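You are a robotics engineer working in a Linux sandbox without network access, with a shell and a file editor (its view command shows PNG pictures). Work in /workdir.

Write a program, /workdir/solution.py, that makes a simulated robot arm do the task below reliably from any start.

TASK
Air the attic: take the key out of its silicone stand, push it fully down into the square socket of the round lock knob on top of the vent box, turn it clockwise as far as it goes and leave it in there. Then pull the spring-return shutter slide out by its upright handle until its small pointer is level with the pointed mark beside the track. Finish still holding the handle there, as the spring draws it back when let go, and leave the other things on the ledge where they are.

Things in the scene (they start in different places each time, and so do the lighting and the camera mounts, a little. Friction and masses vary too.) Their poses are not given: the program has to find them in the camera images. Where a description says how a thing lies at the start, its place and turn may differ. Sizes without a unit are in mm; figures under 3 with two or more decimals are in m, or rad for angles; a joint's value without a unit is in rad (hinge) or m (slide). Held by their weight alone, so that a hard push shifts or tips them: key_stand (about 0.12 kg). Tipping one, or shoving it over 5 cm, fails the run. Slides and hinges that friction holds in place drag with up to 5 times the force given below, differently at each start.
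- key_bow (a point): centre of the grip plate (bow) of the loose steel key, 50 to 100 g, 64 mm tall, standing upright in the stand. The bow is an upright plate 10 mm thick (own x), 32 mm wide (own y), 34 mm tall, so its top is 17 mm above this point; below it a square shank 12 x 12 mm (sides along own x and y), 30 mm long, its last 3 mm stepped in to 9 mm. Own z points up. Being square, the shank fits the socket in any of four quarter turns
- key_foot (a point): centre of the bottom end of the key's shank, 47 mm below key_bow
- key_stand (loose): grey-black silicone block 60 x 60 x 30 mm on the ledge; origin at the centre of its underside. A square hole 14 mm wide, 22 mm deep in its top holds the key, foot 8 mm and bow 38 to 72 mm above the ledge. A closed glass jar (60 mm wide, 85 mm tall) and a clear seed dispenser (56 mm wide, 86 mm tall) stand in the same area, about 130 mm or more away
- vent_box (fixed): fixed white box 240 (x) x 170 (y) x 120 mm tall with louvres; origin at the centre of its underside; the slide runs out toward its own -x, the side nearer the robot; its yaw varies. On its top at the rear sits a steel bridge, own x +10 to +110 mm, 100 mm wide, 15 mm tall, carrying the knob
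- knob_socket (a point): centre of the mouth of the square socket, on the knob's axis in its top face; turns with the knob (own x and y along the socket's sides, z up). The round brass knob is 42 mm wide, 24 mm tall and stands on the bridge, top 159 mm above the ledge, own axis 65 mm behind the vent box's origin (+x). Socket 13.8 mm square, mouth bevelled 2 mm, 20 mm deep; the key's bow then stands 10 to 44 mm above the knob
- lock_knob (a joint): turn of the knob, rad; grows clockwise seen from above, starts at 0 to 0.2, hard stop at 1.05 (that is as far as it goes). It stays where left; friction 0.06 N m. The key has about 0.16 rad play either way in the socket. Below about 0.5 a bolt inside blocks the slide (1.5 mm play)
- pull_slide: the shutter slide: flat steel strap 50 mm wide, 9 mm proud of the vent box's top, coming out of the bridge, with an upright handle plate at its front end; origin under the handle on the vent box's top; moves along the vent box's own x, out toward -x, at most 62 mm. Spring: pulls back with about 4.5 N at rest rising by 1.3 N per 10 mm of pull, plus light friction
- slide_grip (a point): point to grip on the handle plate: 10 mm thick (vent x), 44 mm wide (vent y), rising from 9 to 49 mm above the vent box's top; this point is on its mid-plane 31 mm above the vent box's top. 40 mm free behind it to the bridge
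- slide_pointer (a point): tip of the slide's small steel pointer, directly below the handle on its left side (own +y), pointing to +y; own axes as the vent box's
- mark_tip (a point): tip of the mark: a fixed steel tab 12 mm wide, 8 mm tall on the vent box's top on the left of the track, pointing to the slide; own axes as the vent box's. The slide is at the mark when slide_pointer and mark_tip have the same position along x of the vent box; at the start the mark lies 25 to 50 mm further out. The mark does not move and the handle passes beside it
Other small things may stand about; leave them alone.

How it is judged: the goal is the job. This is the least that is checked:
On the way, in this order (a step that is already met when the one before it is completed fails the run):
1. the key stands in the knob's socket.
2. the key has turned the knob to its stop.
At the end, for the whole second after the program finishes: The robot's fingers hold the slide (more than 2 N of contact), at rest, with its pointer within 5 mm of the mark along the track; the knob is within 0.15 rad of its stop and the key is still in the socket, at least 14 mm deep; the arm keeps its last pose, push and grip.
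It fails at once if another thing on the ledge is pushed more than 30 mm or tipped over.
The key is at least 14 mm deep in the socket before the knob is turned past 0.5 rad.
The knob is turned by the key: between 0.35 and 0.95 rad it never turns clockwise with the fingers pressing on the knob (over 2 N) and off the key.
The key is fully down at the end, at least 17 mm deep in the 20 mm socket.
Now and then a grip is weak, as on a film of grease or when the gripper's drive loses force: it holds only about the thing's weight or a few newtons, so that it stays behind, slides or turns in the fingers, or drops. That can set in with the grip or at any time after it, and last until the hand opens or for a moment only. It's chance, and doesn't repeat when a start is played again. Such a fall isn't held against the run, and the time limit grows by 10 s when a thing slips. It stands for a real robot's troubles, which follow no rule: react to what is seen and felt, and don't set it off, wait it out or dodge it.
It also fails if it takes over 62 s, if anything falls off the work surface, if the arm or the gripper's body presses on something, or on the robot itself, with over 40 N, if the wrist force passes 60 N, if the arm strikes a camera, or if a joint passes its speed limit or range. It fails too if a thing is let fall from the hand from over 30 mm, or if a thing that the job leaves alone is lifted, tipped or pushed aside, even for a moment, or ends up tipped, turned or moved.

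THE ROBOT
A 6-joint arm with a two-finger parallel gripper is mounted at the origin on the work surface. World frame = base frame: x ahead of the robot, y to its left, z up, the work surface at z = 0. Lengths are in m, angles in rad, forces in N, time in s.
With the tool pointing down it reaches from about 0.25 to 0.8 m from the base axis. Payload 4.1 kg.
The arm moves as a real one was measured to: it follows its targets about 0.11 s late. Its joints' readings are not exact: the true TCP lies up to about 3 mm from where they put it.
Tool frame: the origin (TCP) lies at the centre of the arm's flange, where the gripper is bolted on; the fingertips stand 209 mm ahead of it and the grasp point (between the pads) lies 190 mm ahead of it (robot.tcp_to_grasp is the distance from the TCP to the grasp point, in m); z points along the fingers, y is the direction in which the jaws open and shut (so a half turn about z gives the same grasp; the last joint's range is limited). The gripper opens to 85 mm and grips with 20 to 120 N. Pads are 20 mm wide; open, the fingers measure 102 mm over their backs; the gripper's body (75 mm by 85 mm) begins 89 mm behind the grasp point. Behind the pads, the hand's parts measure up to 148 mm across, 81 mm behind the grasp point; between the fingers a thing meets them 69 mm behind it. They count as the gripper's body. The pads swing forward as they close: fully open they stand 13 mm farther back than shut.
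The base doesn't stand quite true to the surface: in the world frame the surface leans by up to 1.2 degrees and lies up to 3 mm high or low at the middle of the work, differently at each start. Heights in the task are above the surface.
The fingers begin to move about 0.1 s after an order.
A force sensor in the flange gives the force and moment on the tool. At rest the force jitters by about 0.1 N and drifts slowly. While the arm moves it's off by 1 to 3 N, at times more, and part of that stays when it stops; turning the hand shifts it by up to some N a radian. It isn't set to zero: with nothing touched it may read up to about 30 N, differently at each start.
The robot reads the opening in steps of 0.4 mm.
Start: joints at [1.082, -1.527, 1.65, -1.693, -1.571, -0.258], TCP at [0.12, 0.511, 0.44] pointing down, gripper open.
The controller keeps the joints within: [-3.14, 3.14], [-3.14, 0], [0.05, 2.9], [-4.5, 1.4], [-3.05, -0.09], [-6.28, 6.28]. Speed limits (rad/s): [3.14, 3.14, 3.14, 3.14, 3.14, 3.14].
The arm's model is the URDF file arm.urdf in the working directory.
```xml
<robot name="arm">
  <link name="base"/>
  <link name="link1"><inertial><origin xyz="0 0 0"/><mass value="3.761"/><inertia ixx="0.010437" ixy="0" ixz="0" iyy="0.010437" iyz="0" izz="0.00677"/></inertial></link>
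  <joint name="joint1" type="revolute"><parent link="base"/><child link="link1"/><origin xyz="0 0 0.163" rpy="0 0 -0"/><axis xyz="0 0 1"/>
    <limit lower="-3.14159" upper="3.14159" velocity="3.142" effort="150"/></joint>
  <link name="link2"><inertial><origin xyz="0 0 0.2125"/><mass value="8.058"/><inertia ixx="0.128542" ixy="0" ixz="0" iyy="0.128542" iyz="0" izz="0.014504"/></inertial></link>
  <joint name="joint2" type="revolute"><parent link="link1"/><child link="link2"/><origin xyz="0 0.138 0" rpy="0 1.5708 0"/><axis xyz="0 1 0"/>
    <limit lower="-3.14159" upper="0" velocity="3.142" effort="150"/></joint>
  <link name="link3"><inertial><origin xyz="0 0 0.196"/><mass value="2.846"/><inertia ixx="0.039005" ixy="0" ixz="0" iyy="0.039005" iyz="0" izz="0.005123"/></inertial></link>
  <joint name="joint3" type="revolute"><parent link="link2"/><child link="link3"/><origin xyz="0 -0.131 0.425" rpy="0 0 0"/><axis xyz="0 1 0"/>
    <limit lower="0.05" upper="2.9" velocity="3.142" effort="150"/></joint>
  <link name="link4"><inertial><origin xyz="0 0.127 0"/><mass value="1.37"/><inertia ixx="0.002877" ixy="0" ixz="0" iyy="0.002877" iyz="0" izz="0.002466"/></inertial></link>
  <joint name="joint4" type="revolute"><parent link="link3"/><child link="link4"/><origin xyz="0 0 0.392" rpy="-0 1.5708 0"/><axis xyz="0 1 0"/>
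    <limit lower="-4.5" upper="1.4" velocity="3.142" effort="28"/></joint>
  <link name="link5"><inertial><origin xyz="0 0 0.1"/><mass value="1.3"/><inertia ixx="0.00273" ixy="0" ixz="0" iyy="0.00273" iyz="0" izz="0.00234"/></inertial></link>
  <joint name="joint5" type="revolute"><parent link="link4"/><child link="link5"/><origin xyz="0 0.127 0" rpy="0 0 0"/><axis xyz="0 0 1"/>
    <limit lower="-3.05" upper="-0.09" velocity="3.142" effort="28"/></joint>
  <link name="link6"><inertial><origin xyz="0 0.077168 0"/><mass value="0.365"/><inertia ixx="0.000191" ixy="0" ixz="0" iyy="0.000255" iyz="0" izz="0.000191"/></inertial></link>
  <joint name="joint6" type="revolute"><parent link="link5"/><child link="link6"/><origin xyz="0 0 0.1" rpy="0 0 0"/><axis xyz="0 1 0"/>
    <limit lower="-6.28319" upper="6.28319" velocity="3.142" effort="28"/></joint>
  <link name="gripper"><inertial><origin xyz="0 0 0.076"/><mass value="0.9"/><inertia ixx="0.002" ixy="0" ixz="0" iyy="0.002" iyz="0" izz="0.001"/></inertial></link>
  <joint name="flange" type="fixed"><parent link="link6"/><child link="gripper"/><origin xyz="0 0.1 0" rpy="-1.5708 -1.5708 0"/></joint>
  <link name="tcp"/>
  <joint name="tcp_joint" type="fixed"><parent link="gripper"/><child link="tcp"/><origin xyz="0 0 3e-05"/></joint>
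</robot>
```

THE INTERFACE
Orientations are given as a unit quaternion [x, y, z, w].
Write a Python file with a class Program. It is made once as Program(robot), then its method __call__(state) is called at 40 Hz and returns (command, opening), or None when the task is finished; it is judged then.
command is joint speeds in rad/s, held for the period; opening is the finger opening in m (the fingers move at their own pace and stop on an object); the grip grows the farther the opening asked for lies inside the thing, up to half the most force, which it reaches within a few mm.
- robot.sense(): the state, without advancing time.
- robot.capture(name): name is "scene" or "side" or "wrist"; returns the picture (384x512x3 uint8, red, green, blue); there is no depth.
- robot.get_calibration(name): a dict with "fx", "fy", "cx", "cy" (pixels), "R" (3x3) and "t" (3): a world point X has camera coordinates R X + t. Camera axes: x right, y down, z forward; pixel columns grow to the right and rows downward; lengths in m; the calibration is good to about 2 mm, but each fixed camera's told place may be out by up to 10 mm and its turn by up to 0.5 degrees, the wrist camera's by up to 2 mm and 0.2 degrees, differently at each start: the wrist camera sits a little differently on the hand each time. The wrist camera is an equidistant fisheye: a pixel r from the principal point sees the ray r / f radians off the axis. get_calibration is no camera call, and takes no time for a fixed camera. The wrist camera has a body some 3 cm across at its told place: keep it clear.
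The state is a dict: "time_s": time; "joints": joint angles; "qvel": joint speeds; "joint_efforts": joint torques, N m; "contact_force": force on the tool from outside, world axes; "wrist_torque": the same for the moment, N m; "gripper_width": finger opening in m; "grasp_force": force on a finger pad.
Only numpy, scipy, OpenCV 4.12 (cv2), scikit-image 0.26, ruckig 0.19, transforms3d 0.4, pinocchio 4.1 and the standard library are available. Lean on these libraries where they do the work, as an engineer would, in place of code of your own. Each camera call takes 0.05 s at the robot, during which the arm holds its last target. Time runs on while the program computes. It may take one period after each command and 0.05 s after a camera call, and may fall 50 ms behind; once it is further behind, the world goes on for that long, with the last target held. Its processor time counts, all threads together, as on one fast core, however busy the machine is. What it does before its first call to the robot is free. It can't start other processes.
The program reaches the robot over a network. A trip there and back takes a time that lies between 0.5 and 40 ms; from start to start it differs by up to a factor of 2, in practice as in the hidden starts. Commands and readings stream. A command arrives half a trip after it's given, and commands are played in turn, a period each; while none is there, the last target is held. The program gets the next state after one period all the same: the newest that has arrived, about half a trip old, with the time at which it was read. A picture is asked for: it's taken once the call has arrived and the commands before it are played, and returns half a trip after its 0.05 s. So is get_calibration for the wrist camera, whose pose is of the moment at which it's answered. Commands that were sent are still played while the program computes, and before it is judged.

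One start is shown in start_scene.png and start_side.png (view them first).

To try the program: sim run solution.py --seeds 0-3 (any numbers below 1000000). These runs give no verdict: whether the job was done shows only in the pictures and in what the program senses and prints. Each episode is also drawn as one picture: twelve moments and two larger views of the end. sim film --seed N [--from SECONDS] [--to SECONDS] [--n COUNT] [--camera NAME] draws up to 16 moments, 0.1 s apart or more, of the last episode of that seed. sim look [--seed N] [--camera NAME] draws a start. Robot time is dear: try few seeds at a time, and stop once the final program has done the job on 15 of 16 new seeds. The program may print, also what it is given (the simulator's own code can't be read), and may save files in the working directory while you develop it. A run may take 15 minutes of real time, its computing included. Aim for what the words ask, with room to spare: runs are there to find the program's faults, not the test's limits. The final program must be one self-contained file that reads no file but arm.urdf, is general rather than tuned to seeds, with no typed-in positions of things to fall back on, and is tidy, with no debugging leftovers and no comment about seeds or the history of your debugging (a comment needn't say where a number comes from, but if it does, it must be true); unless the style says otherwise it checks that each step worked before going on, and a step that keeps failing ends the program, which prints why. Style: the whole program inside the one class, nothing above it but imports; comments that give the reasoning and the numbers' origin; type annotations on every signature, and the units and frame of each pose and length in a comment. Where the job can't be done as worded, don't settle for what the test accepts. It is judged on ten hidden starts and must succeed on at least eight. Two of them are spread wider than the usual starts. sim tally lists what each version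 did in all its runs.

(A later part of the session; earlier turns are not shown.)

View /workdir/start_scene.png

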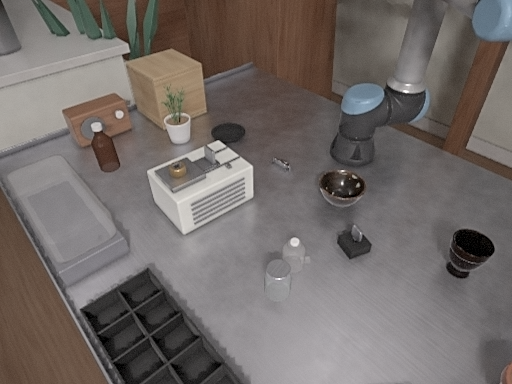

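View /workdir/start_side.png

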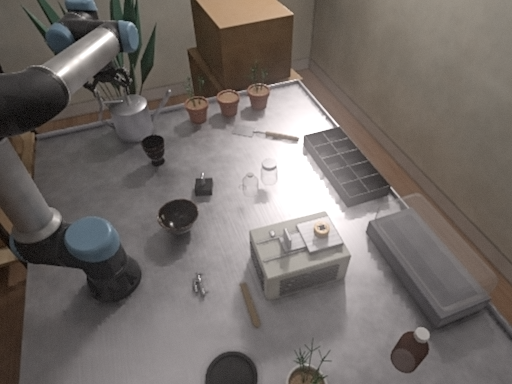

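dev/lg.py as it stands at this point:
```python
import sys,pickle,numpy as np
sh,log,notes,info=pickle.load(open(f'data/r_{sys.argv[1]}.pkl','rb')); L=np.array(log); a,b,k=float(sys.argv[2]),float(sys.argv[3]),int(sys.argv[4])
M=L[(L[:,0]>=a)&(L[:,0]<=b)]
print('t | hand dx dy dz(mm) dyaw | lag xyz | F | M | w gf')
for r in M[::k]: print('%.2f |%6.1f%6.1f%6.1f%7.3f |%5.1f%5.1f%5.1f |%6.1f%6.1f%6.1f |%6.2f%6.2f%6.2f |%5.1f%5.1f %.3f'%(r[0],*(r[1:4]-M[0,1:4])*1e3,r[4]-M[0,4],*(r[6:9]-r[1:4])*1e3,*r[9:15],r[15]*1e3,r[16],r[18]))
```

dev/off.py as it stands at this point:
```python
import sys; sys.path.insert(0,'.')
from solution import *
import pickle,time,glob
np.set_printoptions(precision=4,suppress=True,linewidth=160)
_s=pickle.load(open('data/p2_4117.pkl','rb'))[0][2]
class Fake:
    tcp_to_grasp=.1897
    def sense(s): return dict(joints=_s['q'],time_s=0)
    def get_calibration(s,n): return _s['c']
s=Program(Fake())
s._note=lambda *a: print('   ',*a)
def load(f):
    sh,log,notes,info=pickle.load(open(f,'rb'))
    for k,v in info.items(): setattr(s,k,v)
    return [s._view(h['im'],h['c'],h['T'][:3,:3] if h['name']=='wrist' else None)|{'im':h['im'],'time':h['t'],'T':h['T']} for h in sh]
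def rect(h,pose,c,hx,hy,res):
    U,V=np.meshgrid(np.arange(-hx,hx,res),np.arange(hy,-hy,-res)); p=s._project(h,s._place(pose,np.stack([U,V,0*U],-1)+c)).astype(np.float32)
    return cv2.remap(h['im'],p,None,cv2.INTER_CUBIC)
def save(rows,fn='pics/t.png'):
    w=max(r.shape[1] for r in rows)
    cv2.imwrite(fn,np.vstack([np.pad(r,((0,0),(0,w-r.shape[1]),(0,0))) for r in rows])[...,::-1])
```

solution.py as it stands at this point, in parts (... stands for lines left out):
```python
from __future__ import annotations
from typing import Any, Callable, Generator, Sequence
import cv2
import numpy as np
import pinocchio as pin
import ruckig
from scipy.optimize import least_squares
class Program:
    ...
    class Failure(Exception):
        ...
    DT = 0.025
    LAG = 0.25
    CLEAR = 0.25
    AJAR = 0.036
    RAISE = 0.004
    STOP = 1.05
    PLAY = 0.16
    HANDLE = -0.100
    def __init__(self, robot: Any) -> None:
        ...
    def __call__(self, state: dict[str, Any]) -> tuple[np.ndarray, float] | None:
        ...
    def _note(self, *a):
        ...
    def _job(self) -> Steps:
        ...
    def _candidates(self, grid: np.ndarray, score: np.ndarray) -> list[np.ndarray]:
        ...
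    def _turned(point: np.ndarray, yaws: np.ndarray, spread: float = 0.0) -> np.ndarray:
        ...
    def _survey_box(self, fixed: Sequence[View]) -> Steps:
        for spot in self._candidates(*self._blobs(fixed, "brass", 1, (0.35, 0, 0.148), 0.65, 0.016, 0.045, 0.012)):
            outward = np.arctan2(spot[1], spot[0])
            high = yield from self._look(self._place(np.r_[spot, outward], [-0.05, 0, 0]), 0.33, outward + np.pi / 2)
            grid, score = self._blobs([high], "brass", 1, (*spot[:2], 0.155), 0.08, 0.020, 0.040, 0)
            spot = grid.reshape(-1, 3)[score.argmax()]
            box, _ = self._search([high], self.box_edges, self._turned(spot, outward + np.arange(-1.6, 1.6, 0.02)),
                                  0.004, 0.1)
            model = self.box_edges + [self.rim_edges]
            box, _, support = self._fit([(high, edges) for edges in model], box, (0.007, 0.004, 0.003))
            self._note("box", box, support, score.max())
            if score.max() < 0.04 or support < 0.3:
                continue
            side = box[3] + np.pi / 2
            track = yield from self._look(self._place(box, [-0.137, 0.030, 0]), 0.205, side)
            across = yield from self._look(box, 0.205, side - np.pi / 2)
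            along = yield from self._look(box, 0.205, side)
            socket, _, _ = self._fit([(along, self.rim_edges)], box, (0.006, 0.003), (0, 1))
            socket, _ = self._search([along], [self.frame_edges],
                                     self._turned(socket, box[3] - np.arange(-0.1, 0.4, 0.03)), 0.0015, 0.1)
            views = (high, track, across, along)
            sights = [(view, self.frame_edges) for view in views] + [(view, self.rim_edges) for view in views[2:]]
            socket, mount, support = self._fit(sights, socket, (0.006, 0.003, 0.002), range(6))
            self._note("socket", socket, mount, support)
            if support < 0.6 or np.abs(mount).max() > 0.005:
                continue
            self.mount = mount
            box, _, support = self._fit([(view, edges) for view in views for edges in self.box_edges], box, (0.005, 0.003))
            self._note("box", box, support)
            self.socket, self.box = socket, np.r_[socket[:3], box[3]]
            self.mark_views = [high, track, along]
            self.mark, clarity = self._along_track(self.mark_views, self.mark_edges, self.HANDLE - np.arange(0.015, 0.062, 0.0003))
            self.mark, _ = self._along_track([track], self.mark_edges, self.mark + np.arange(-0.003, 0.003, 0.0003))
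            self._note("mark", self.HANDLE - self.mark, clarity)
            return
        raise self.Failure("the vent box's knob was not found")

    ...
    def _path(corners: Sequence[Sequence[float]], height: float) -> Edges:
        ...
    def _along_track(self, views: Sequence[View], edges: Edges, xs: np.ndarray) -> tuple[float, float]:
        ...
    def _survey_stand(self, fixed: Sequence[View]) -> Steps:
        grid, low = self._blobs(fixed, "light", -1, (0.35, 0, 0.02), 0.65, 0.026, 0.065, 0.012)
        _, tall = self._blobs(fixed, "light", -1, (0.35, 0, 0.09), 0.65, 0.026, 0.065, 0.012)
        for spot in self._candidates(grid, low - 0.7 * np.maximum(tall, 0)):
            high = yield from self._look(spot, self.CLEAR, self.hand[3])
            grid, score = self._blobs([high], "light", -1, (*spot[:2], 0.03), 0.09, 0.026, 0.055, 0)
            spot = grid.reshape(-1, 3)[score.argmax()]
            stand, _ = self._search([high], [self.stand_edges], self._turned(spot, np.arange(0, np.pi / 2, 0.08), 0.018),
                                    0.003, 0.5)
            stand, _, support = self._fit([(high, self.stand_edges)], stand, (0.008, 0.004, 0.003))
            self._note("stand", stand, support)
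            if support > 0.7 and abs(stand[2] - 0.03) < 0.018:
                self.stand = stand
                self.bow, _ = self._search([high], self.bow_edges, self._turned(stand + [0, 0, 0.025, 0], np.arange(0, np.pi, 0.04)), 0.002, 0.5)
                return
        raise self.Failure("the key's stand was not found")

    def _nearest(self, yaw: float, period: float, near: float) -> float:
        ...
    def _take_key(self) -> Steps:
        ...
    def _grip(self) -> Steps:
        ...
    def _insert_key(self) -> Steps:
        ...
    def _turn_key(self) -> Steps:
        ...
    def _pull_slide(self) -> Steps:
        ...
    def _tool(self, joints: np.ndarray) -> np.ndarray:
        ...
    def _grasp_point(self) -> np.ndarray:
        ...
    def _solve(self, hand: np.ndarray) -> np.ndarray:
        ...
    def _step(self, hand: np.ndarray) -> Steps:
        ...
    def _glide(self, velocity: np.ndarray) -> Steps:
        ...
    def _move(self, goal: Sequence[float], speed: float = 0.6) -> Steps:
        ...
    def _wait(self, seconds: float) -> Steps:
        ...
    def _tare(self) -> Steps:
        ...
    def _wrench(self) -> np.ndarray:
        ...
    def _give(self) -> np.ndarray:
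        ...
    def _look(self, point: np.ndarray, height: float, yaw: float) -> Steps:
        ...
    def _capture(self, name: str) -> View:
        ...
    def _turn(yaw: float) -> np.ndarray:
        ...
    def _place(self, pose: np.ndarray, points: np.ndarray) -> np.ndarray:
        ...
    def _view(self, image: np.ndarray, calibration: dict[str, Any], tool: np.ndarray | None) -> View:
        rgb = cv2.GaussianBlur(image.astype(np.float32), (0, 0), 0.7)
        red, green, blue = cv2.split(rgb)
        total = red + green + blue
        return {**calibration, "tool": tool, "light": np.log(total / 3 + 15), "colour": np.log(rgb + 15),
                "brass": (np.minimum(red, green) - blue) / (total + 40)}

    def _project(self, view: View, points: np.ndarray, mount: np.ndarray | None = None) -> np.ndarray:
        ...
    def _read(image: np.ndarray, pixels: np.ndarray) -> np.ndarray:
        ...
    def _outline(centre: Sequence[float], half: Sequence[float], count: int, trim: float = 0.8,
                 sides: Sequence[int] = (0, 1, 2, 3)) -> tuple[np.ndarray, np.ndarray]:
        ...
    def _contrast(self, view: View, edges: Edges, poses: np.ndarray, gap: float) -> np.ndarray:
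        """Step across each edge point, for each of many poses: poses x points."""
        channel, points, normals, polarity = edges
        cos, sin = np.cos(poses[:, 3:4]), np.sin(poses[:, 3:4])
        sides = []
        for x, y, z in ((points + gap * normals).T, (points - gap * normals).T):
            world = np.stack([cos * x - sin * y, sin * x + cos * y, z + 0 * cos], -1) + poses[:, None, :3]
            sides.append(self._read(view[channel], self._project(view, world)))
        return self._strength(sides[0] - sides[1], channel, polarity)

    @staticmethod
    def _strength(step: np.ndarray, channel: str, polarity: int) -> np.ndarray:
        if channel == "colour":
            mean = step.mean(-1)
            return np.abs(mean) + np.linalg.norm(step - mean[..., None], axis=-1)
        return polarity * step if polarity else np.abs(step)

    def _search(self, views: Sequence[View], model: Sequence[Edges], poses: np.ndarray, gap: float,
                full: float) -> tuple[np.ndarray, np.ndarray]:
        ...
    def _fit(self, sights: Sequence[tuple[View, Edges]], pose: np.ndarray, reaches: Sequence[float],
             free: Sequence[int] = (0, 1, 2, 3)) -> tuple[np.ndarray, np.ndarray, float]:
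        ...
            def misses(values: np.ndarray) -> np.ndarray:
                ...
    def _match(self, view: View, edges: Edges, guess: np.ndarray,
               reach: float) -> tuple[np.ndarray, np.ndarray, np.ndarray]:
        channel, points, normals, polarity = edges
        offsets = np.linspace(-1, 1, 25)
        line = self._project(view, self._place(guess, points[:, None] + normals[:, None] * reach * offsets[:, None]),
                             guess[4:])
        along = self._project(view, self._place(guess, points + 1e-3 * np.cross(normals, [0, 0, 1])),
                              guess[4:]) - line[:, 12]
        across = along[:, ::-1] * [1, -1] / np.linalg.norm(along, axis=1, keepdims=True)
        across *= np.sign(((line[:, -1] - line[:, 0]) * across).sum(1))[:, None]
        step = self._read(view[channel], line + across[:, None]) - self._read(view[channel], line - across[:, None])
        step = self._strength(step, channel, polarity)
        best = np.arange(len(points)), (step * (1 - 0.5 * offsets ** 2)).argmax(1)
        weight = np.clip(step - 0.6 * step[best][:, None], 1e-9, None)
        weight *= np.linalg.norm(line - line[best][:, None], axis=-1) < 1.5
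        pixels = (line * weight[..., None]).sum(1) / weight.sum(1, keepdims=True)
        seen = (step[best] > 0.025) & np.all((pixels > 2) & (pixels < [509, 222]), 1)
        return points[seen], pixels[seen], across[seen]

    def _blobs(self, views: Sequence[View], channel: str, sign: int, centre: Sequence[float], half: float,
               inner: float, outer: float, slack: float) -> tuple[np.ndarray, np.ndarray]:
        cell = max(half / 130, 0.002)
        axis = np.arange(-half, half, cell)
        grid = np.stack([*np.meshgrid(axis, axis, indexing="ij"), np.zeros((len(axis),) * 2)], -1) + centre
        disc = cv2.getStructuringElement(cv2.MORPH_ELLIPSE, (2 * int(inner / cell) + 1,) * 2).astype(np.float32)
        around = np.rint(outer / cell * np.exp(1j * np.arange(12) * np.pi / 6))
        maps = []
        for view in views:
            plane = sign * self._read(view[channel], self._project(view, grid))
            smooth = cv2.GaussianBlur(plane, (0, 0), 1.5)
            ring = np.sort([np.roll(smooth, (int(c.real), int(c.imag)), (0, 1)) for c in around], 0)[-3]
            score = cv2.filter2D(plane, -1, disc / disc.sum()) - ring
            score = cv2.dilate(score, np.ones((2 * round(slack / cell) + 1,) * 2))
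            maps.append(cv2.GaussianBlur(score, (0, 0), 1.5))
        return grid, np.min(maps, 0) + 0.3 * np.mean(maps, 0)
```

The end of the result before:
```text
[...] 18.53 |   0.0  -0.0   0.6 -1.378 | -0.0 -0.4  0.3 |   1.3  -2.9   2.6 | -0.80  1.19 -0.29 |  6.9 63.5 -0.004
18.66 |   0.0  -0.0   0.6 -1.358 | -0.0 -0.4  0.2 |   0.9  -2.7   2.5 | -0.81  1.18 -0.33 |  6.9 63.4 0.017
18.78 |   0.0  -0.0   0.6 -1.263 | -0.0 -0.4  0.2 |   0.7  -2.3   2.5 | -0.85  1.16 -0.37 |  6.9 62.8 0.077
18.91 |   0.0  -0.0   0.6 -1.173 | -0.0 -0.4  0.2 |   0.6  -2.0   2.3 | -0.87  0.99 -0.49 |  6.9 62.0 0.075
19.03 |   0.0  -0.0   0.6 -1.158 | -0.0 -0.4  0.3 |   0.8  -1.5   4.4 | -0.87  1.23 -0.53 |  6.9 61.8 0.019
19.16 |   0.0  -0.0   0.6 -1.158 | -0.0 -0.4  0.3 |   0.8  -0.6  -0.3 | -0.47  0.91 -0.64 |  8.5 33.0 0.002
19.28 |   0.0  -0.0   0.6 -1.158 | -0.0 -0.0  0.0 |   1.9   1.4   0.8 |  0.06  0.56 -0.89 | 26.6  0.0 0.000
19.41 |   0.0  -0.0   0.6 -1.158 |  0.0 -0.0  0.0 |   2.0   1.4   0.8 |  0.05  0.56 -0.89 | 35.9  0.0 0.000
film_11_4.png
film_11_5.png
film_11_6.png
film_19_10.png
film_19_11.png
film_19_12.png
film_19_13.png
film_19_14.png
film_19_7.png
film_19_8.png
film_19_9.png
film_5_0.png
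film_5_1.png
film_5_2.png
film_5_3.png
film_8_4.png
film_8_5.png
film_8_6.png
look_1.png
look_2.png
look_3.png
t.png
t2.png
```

```bash
cd /workdir; python3 dev/lg.py 1872 10.3 18.5 5; sim film --seed 7 --from 10 --to 23 --n 16 --camera wrist; cat > dev/t4.py <<'E'
from off import *
rows=[]
for f in ['1872','1223','0996','1376']:
    V=load(f'data/r_{f}.pkl')
    z=lambda h,u,v,r: cv2.resize(h['im'][v-r:v+r,u-r:u+r],(400,400),interpolation=cv2.INTER_CUBIC)
    rows.append(np.hstack([z(V[5],256,118,40),z(V[7],256,118,40),z(V[8],295,230,50),z(V[9],256,118,40)]))
save(rows)
E
python3 dev/t4.py
```

View /workdir/pics/t.png

```text
t | hand dx dy dz(mm) dyaw | lag xyz | F | M | w gf
10.30 |   0.0   0.0   0.0  0.000 |  0.2  0.0  0.2 |   2.7 -12.3   5.6 | -0.41  0.07  0.08 |  6.9 61.5 0.000
10.43 |   0.0   0.0   0.3  0.000 |  0.2  0.0 -0.1 |   2.6 -12.0   5.2 | -0.39  0.04  0.09 |  6.9 61.5 0.000
10.55 |   0.0   0.0   8.2  0.000 | -0.2 -0.1 -6.6 |   2.8 -11.9   0.5 | -0.25 -0.05  0.07 |  6.9 61.0 0.000
10.68 |   0.0   0.0  18.2  0.000 | -0.1 -0.1 -8.7 |   2.9 -11.0   1.0 | -0.24 -0.09  0.06 |  6.9 61.0 0.000
10.80 |   0.0   0.0  27.8  0.000 | -0.0 -0.0 -8.5 |   2.0 -11.2   0.4 | -0.24 -0.05  0.08 |  6.9 61.0 0.000
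10.93 |   0.0   0.0  30.0  0.000 |  0.1  0.1 -2.3 |   4.1 -10.9   1.5 | -0.23 -0.07  0.06 |  6.9 61.0 0.000
11.05 |   0.0   0.0  38.4  0.000 | -0.1 -0.0 -7.8 |   3.1 -10.7  -0.8 | -0.25 -0.06  0.08 |  6.9 61.0 0.000
11.18 |   0.0   0.0  72.6  0.000 | -0.4 -0.2-29.4 |   2.9 -10.7  -2.0 | -0.23 -0.07  0.07 |  6.9 61.0 0.000
11.30 |   0.0   0.0 126.1  0.000 | -0.0 -0.0-46.0 |   2.1 -11.5  -1.4 | -0.23 -0.07  0.08 |  6.9 61.0 0.000
11.43 |   0.0   0.0 171.9  0.000 |  0.7  0.3-40.0 |   3.1 -11.9   1.1 | -0.24 -0.07  0.06 |  6.9 61.0 0.000
11.55 |   0.0   0.0 191.3  0.000 |  0.7  0.4-17.9 |   1.8 -12.2   3.3 | -0.24 -0.04  0.07 |  6.9 61.0 0.000
11.68 |   0.0  -0.0 192.7 -0.000 |  0.4  0.2 -2.5 |   3.2 -11.9   1.3 | -0.26 -0.05  0.08 |  6.9 61.0 0.000
11.80 |   5.5  -8.4 192.7 -0.008 | -4.9  7.5 -0.2 |   2.0 -10.9   0.2 | -0.12  0.04  0.08 |  6.9 61.0 0.012
11.93 |  28.1 -42.7 192.7 -0.041 |-19.1 29.1 -0.0 |   2.1  -9.8   0.6 |  0.05  0.17  0.10 |  6.9 61.0 0.045
12.05 |  68.8-104.4 192.7 -0.100 |-34.4 53.2  0.1 |  -0.2  -7.5   0.6 |  0.07  0.22  0.08 |  6.9 61.0 0.076
12.18 | 118.0-179.0 192.7 -0.171 |-41.4 65.4  0.2 |   1.4  -9.7   0.3 | -0.11  0.03  0.08 |  6.9 61.0 0.079
12.30 | 167.5-253.9 192.7 -0.243 |-42.1 67.1  0.3 |   3.1 -11.5   0.7 | -0.22 -0.04  0.07 |  6.9 61.0 0.061
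12.43 | 211.1-320.2 192.7 -0.306 |-37.1 59.2  0.5 |   4.2 -13.4  -0.1 | -0.36 -0.17  0.04 |  6.9 61.0 0.037
12.55 | 237.6-360.3 192.7 -0.344 |-23.3 36.8  0.1 |   4.2 -14.4  -0.4 | -0.56 -0.29  0.04 |  6.9 61.0 0.016
12.68 | 246.0-373.1 192.7 -0.357 | -8.2 12.5 -0.4 |   5.2 -13.0   0.8 | -0.57 -0.29  0.01 |  6.9 61.0 0.005
12.80 | 246.3-373.5 192.4 -0.357 | -1.0  1.2 -0.1 |   4.2 -13.4   0.5 | -0.39 -0.15  0.03 |  6.9 61.0 0.001
12.93 | 246.3-373.5 181.1 -0.357 | -0.0 -0.0  9.7 |   2.9 -11.7   2.3 | -0.24 -0.07  0.02 |  6.9 61.0 0.000
13.05 | 246.3-373.5 162.6 -0.357 |  0.2 -0.1 15.4 |   3.4 -12.1   0.9 | -0.22 -0.08  0.01 |  6.9 61.0 0.000
13.18 | 246.3-373.5 158.5 -0.357 | -0.2  0.1  4.0 |   4.4 -12.5  -0.3 | -0.23 -0.09  0.01 |  6.9 61.0 -0.000
13.30 | 246.3-373.5 158.5 -0.357 | -0.1  0.0  0.2 |   4.1 -12.5   1.2 | -0.26 -0.09  0.00 |  6.9 61.0 0.000
13.43 | 246.3-373.5 158.5 -0.357 | -0.0  0.0 -0.1 |   3.6 -12.3   1.2 | -0.26 -0.07  0.03 |  6.9 61.0 0.000
13.62 | 246.3-373.5 158.0 -0.357 | -0.0  0.0  0.4 |   0.1   0.1  -0.1 |  0.01  0.02 -0.01 |  6.9 61.0 0.000
13.75 | 246.3-373.5 155.5 -0.357 |  0.0  0.0  2.0 |  -0.2  -0.1  -0.4 | -0.02  0.02  0.01 |  6.9 61.0 0.000
13.88 | 246.3-373.5 153.0 -0.357 | -0.0  0.0  2.1 |  -0.1   0.2  -0.4 |  0.01  0.02 -0.02 |  6.9 61.0 0.000
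14.00 | 246.3-373.5 150.5 -0.357 | -0.0  0.0  2.1 |  -0.0   0.5  -1.0 | -0.01  0.01 -0.01 |  6.9 61.0 -0.000
14.12 | 246.3-373.5 148.0 -0.357 | -0.0  0.0  2.1 |  -0.3   0.3  -0.7 | -0.00  0.01 -0.00 |  6.9 61.0 -0.000
14.25 | 246.3-373.5 145.5 -0.357 | -0.0  0.0  2.1 |  -0.7  -0.5   0.1 | -0.01  0.01  0.01 |  6.9 61.0 -0.000
14.38 | 246.3-373.5 143.0 -0.357 | -0.0  0.0  2.1 |  -0.8  -0.4   5.6 |  0.10  0.27  0.01 |  6.9 61.8 0.000
14.50 | 246.3-373.5 142.7 -0.357 |  0.1 -0.2  0.9 |  -1.3  -3.0  -0.8 | -0.87  0.25  0.00 |  6.9 61.1 0.000
14.62 | 246.3-373.5 142.7 -0.357 | -0.1 -0.3  0.0 |  -1.0  -2.2  -0.5 | -0.75  0.23  0.00 |  6.9 61.1 0.000
14.75 | 246.3-373.5 142.7 -0.377 | -0.1 -0.3 -0.0 |  -1.1  -2.1  -0.4 | -0.74  0.24 -0.00 |  6.9 61.1 -0.020
14.88 | 246.3-373.5 142.7 -0.477 | -0.1 -0.4 -0.1 |  -0.9  -3.1   0.2 | -0.97  0.44  0.01 |  6.9 61.0 -0.078
15.00 | 246.3-373.5 142.7 -0.577 | -0.2 -0.5 -0.1 |  -2.3  -4.1  -0.5 | -1.40  0.59  0.01 |  6.9 61.0 -0.087
15.12 | 246.3-373.5 142.7 -0.677 | -0.2 -0.6 -0.1 |  -1.3  -5.3  -0.5 | -1.67  0.62  0.02 |  6.9 61.0 -0.088
15.25 | 246.3-373.6 142.7 -0.777 | -0.3 -0.6 -0.1 |  -1.4  -5.1  -0.7 | -1.52  0.78  0.07 |  6.9 61.1 -0.088
15.38 | 246.3-373.7 142.7 -0.877 | -0.3 -0.5 -0.1 |  -2.7  -4.9   0.1 | -1.33  0.97  0.09 |  6.9 61.2 -0.088
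15.50 | 246.2-373.8 142.7 -0.977 | -0.3 -0.4 -0.1 |  -3.2  -3.8   0.1 | -1.09  1.07  0.07 |  6.9 61.2 -0.088
15.62 | 246.2-373.8 142.7 -1.077 | -0.3 -0.4 -0.1 |  -3.0  -5.3  -0.2 | -0.98  1.13 -0.02 |  6.9 61.2 -0.088
15.75 | 246.2-373.9 142.7 -1.177 | -0.4 -0.3 -0.2 |  -3.1  -4.1  -0.2 | -0.72  1.23 -0.02 |  6.9 61.2 -0.088
15.88 | 246.2-373.9 142.7 -1.277 | -0.4 -0.2 -0.2 |  -3.3  -2.9   0.9 | -0.56  1.27 -0.14 |  6.9 61.1 -0.088
16.00 | 246.1-373.9 142.7 -1.377 | -0.4 -0.2 -0.2 |  -4.6  -1.9   1.2 | -0.33  1.27 -0.18 |  6.9 61.1 -0.088
16.12 | 246.1-373.9 142.7 -1.464 | -0.3 -0.1 -0.2 |  -3.5  -2.2   0.1 | -0.20  1.17 -0.23 |  6.9 61.1 -0.075
16.25 | 246.1-373.9 142.7 -1.502 | -0.3 -0.0 -0.2 |  -4.1  -2.4  -0.2 | -0.07  1.12 -0.26 |  6.9 61.1 -0.039
16.38 | 246.0-373.9 142.7 -1.539 | -0.3  0.0 -0.2 |  -3.8  -2.8   0.6 | -0.03  1.06 -0.29 |  6.9 61.1 -0.034
16.50 | 246.0-373.9 142.7 -1.577 | -0.3  0.0 -0.2 |  -3.6  -2.2   0.2 |  0.04  1.04 -0.28 |  6.9 61.1 -0.033
16.62 | 246.0-373.9 142.7 -1.614 | -0.3  0.1 -0.2 |  -3.7  -2.7  -0.3 |  0.09  1.00 -0.26 |  6.9 61.1 -0.033
16.75 | 246.0-373.9 142.7 -1.652 | -0.3  0.1 -0.2 |  -3.0  -2.3  -0.7 |  0.13  0.93 -0.27 |  6.9 61.1 -0.033
16.88 | 246.0-373.9 142.7 -1.689 | -0.3  0.1 -0.2 |  -3.0  -2.7  -0.4 |  0.20  0.89 -0.25 |  6.9 61.1 -0.033
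17.00 | 246.0-373.9 142.7 -1.727 | -0.3  0.1 -0.2 |  -3.2  -3.2  -0.4 |  0.19  0.82 -0.24 |  6.9 61.1 -0.033
17.12 | 246.0-373.9 142.7 -1.764 | -0.2  0.1 -0.2 |  -2.6  -1.8  -1.1 |  0.21  0.63 -0.21 |  6.9 61.0 -0.033
17.25 | 246.0-373.9 142.7 -1.802 | -0.2  0.1 -0.2 |  -1.6  -2.9   0.2 |  0.12  0.41 -0.23 |  6.9 61.0 -0.033
17.38 | 246.0-373.9 142.7 -1.802 | -0.1  0.1 -0.1 |  -2.5  -2.8  -0.3 |  0.07  0.33 -0.23 |  6.9 61.0 -0.005
17.50 | 246.0-373.9 142.7 -1.792 | -0.1  0.1 -0.1 |  -2.0  -3.0  -0.8 |  0.07  0.33 -0.24 |  6.9 61.0 0.009
17.62 | 246.0-373.9 142.7 -1.710 | -0.2  0.1 -0.2 |  -1.7  -3.2   0.1 |  0.01  0.52 -0.25 |  6.9 61.0 0.068
17.75 | 246.0-373.9 142.7 -1.609 | -0.3  0.1 -0.2 |  -2.7  -1.5  -0.2 |  0.16  0.87 -0.26 |  6.9 61.1 0.084
17.88 | 246.0-373.9 142.7 -1.582 | -0.3  0.1 -0.2 |  -3.6  -2.7  -1.2 |  0.06  0.90 -0.31 |  6.9 61.1 0.028
18.00 | 246.0-373.9 142.7 -1.582 | -0.3  0.1 -0.2 |  -3.2  -2.6   0.5 |  0.06  0.87 -0.33 |  6.9 61.1 0.004
18.12 | 246.0-373.9 142.7 -1.582 | -0.0  0.0 -0.1 |  -1.0  -2.7   0.5 | -0.07 -0.02 -0.19 | 23.2  0.0 0.000
18.25 | 246.0-373.9 142.7 -1.582 | -0.0  0.0 -0.0 |  -1.0  -3.3   0.4 | -0.08  0.00 -0.20 | 35.9  0.0 0.000
18.38 | 246.0-373.9 142.7 -1.582 | -0.0  0.0  0.0 |  -1.1  -3.1   0.4 | -0.08 -0.02 -0.20 | 35.9  0.0 0.000
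18.50 | 246.0-373.9 145.2 -1.582 | -0.0  0.0 -2.4 |  -0.8  -3.2   0.2 | -0.08 -0.01 -0.20 | 35.9  0.0 0.000
picture: /workdir/pics/part_0_7.png
```

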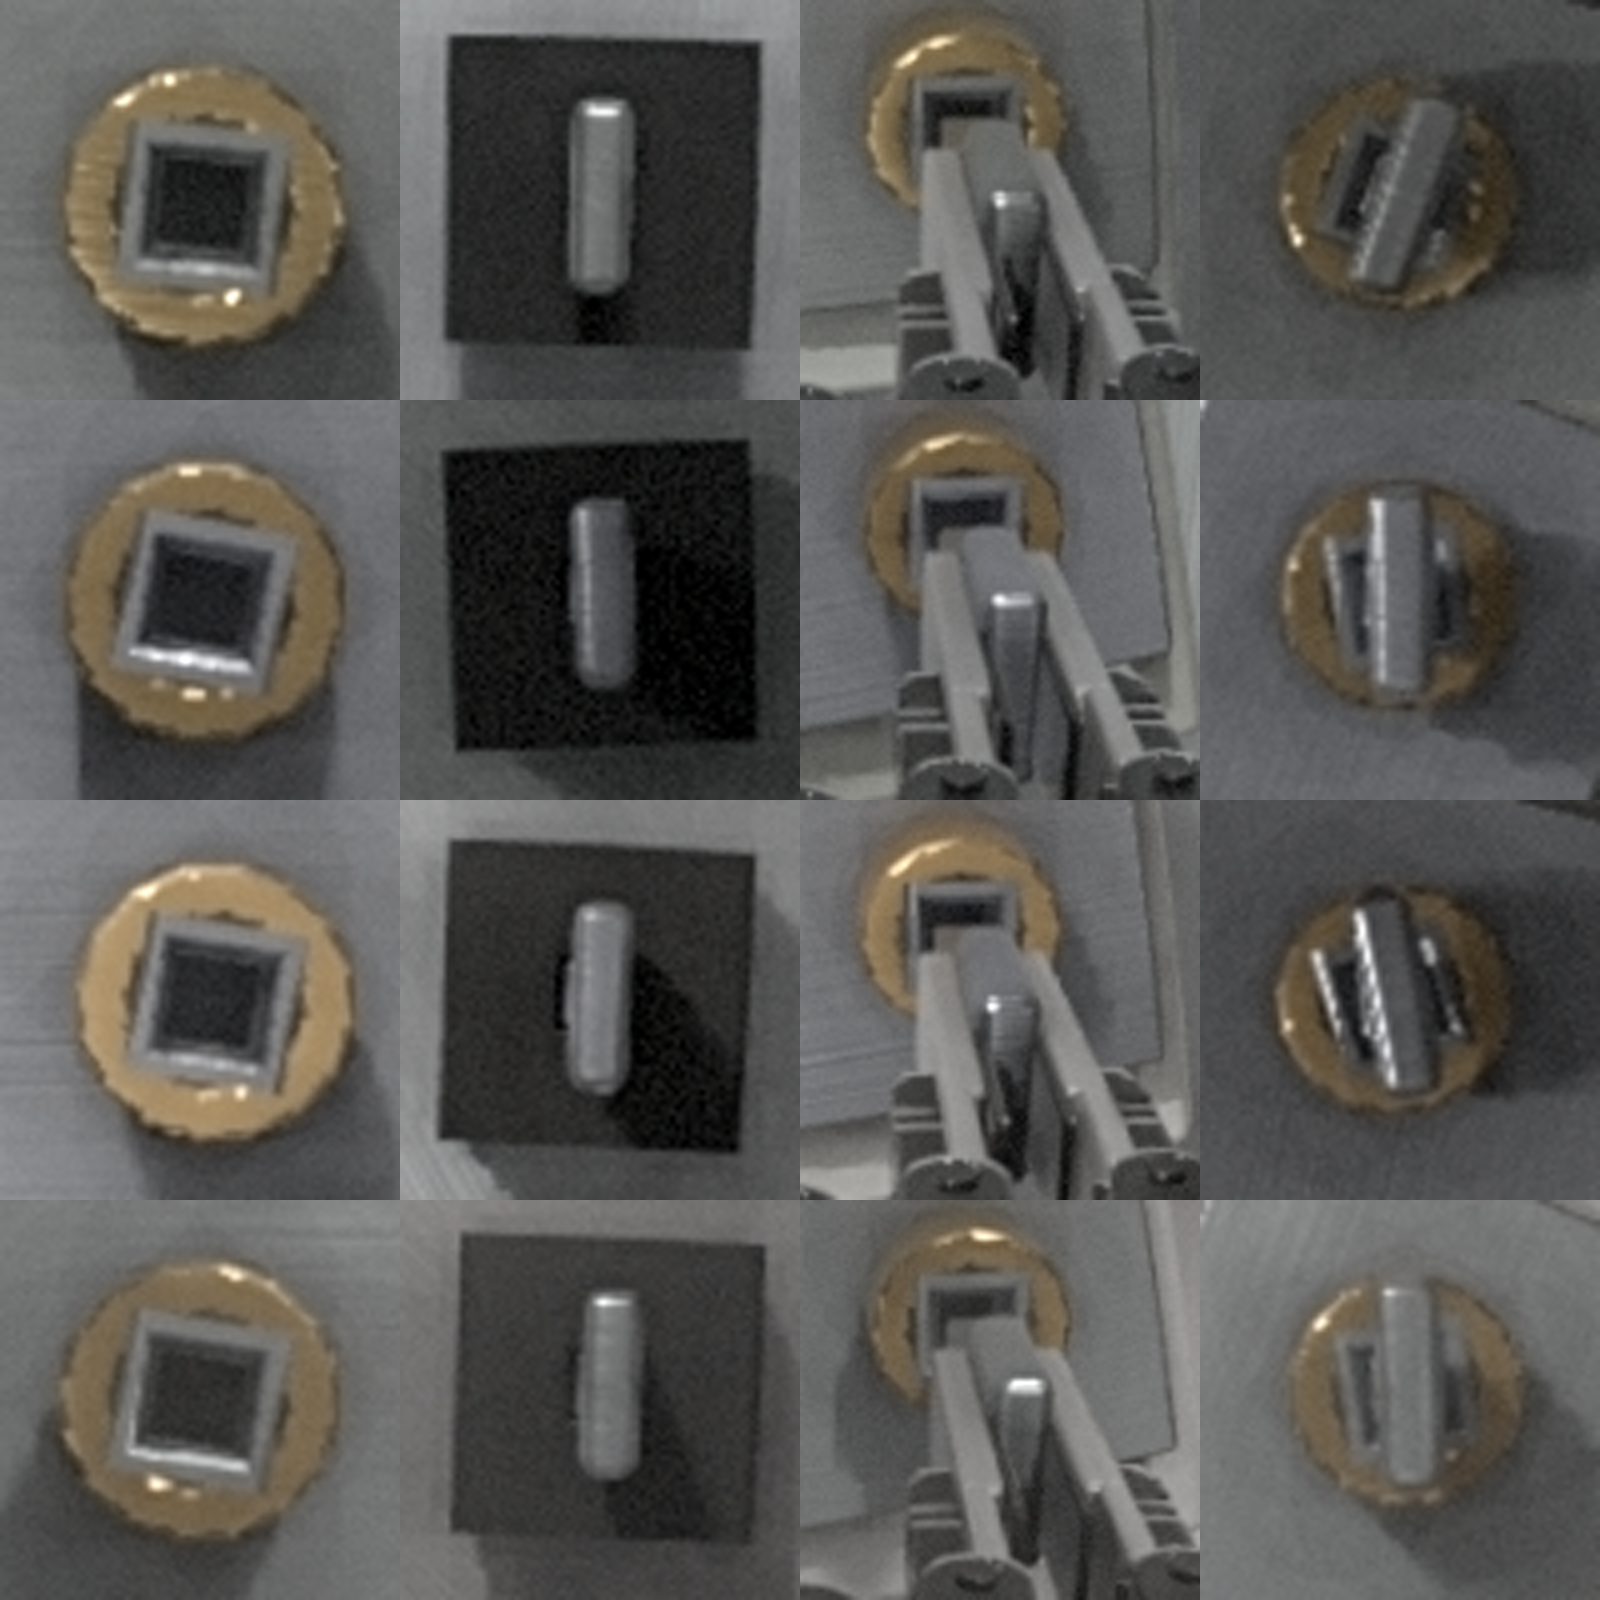

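```bash
cd /workdir; cat > dev/t5.py <<'E'
from off import *
for f in sorted(glob.glob('data/r_*')):
    sh,log,notes,info=pickle.load(open(f,'rb')); L=np.array(log); N={n[1][0]:n[0] for n in notes}
    if 'turned' not in N: continue
    V=load(f); so=s.socket
    M=L[(L[:,0]>N['turn']+.5)&(L[:,0]<N['turned'])]
    d=(M[:,6:8]-so[:2]+ (M[:,6:8]-M[:,1:3]))*1e3
    A=np.vstack([np.c_[np.ones(len(M)),0*M[:,0],np.cos(M[:,4]),np.sin(M[:,4])],np.c_[0*M[:,0],np.ones(len(M)),np.sin(M[:,4]),-np.cos(M[:,4])]])
    x=np.linalg.lstsq(A,d.T.ravel(),rcond=None)[0]
    print(f,'start',d[:8].mean(0).round(1),'end',d[-8:].mean(0).round(1),'world/tool',x.round(1),'mount',s.mount*1e3)
    two=s._fit([(v,e) for v in V[4:6] for e in (s.frame_edges,s.rim_edges)],so,(.003,.002),(0,1,3,4,5))
    print('     two',(two[0][:2]-so[:2])*1e3,two[1]*1e3, 'each',[((s._fit([(v,s.frame_edges)],so,(.003,.002),(0,1,3))[0]-so)[:2]*1e3).round(1) for v in V[2:6]+[V[-2]]])
E
python3 dev/t5.py
```

```text
data/r_0996.pkl start [ 0.2 -1. ] end [-0.1 -0.9] world/tool [ 0.2 -0.7 -0.2  0.3] mount [1.2554 1.6545]
     two [ 0.2548 -0.2911] [1.5746 1.8744] each [array([-0.2,  0.5]), array([0.4, 1.3]), array([0. , 0.1]), array([ 0.1, -0.4]), array([ 2.5, -0.7])]
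data/r_1223.pkl start [ 0.4 -0.3] end [ 0.5 -0.4] world/tool [ 0.2 -0.5  0.2  0.1] mount [0.7019 0.6562]
     two [ 0.3182 -0.247 ] [0.9729 0.9294] each [array([-0.1,  0.6]), array([-0.3,  1.3]), array([-0. ,  0.3]), array([ 0.1, -0.1]), array([3.1, 0.8])]
data/r_1376.pkl start [ 0.4 -0.2] end [ 0.5 -0.2] world/tool [ 0.4 -0.4  0.2 -0.1] mount [-0.0631 -0.6696]
     two [ 0.3725 -0.2882] [ 0.2608 -0.3371] each [array([-0. ,  1.3]), array([-0.2,  1.7]), array([0.1, 0.5]), array([0.2, 0. ]), array([0., 0.])]
data/r_1830.pkl start [ 0.3 -0.6] end [ 0.1 -0.6] world/tool [ 0.2 -0.4 -0.1  0.2] mount [ 0.1333 -0.9224]
     two [ 0.1607 -0.199 ] [ 0.3258 -0.7415] each [array([0.2, 1.3]), array([0.2, 1.7]), array([0.1, 0.3]), array([-0. , -0.1]), array([-0.2, -0.5])]
data/r_1872.pkl start [-0.6 -1.3] end [-0.8 -0.2] world/tool [ 0.5 -0.5 -1.3 -0.2] mount [0.3625 0.786 ]
     two [ 0.32  -0.307] [0.7225 1.0797] each [array([-0.2,  0.7]), array([0.4, 1.8]), array([0.1, 0.4]), array([ 0.1, -0.1]), array([ 0.9, -0.1])]
data/r_6349.pkl start [ 0.1 -1.1] end [-0.4 -0.6] world/tool [ 0.5 -0.3 -0.9  0.2] mount [ 0.3522 -0.2654]
     two [ 0.3303 -0.2997] [0.7024 0.0067] each [array([-0.4,  0.4]), array([0.2, 1.4]), array([-0. ,  0.4]), array([-0., -0.]), array([-3.4,  0.5])]
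data/r_7133.pkl start [ 0.4 -0.2] end [ 0.5 -0.1] world/tool [ 0.6 -0.2 -0.1 -0.1] mount [-0.5352  0.3367]
     two [ 0.3344 -0.2786] [-0.2237  0.6271] each [array([-0.1,  1.1]), array([-0.1,  2. ]), array([0.2, 0.7]), array([0.3, 0.1]), array([4. , 0.8])]
data/r_9971.pkl start [ 0.3 -0.3] end [ 0.4 -0.5] world/tool [ 0.1 -0.6  0.3 -0.1] mount [ 1.8152 -0.6019]
     two [ 0.2094 -0.3727] [ 2.1108 -0.3064] each [array([0.2, 0.5]), array([0.4, 1.6]), array([0.2, 0.3]), array([ 0. , -0.1]), array([-4.2,  0.9])]
```

```bash
cd /workdir; python3 - <<'E'
s=open('solution.py').read()
s=s.replace('''"light": np.log(total / 3 + 15), "colour"''','''"light": total / total.mean(), "dark": -np.log(total / 3 + 15), "colour"''')
s=s.replace('"light", -1, (','"dark", (').replace('"brass", 1, (','"brass", (').replace("channel: str, sign: int, ","channel: str, ").replace("sign * self._read","self._read")
open('solution.py','w').write(s)
E
cat > dev/t6.py <<'E'
from off import *
for f in sorted(glob.glob('data/r_*')):
    sh,log,notes,info=pickle.load(open(f,'rb')); N={n[1][0]:n for n in notes}
    if 'turned' not in N: continue
    V=load(f); st=s.stand
    print(f,'stand dz',(s._fit([(V[7],s.stand_edges)],st,(.005,.003))[0]-st)[2]*1e3,(s._fit([(v,s.stand_edges) for v in V[6:8]],st,(.005,.003))[0]-st)[2]*1e3,'seat',N['seat'][1][2]*1e3)
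    for v in (V[5],[v for v in V if abs(v['time']-N['knob'][0])<.01][0]):
        ys=np.arange(-.2,1.3,.02); p,sc=s._search([v],[s.frame_edges],s._turned(s.socket,s.box[3]-ys,.0),.0015,.05)
        ang=np.arange(0,np.pi,.03); ring=np.stack([np.c_[np.cos(ang),np.sin(ang),0*ang]*r for r in (-.018,-.016,.016,.018)],1)+s.socket[:3]
        b=s._read(v['brass'],s._project(v,ring)).mean(1); lvl=np.percentile(b,70); dip=np.clip(1-b/lvl,0,1)
        print('    knob',round(s.box[3]-p[3],3),sc.max().round(2),sc[np.abs(ys-ys[sc.argmax()])>.2].max().round(2),'bow',dip.max().round(2),(s.box[3]-np.angle((dip**2*np.exp(2j*ang)).sum())/2+np.pi/2)%np.pi, s._fit([(v,s.frame_edges)],p,(.002,.0015),(3,))[0][3]-p[3])
E
python3 dev/t6.py
```

```text
data/r_0996.pkl stand dz 2.048846138619543 2.3604581764548986 seat -2.9
    knob 0.16 0.83 0.74 bow 0.26 0.8355684916623096 -0.019105560697540214
    knob 1.04 0.6 0.51 bow 0.91 1.170985337604435 -0.019664091157901797
data/r_1223.pkl stand dz 2.4230537035633724 2.6313784358599976 seat -4.8
    knob 0.2 0.85 0.74 bow 0.33 0.9313403340710391 -0.012605963533097085
    knob 1.04 0.6 0.53 bow 1.0 1.2086421478590483 -0.02222810497293204
data/r_1376.pkl stand dz 1.1809007563918783 1.9463681758860527 seat -1.5
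    knob 0.18 0.74 0.63 bow 0.28 2.624037167110627 -0.014171879983098004
    knob 1.04 0.48 0.4 bow 0.8 1.1841953242978502 -0.024009398761476564
data/r_1830.pkl stand dz 1.5066107759022889 1.8941299651482613 seat -1.8
    knob 0.02 0.77 0.67 bow 0.23 2.518159790251426 -0.007851607963100665
    knob 1.04 0.52 0.44 bow 0.75 1.1348878257462651 -0.019473699065139627
data/r_1872.pkl stand dz 2.2786805320686927 2.134864815206482 seat 13.299999999999999
    knob 0.1 0.82 0.71 bow 0.27 0.8508379563904177 -0.01380640712780104
    knob 0.12 0.56 0.5 bow 0.79 1.6976299644330253 0.016709659879968974
data/r_6349.pkl stand dz 2.0870401768687574 2.5849947969436466 seat -3.0
    knob 0.06 0.83 0.72 bow 0.35 0.7613810703833181 -0.01615803860562584
    knob 1.06 0.58 0.5 bow 0.84 1.0627913692078212 -0.03159583172238167
data/r_7133.pkl stand dz 2.6672610990646737 2.4765307213248864 seat -4.0
    knob 0.18 0.8 0.69 bow 0.29 2.567799303103075 -0.022712491768437718
    knob 1.06 0.56 0.47 bow 0.87 1.1358798740260017 -0.02265573989390479
data/r_9971.pkl stand dz 1.8470442963410654 1.7872804699812401 seat -2.9
    knob 0.04 0.82 0.7 bow 0.33 0.7495088084575225 -0.00929971054459039
    knob 1.06 0.57 0.48 bow 0.89 1.2141411705141534 -0.03364972712764547
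```

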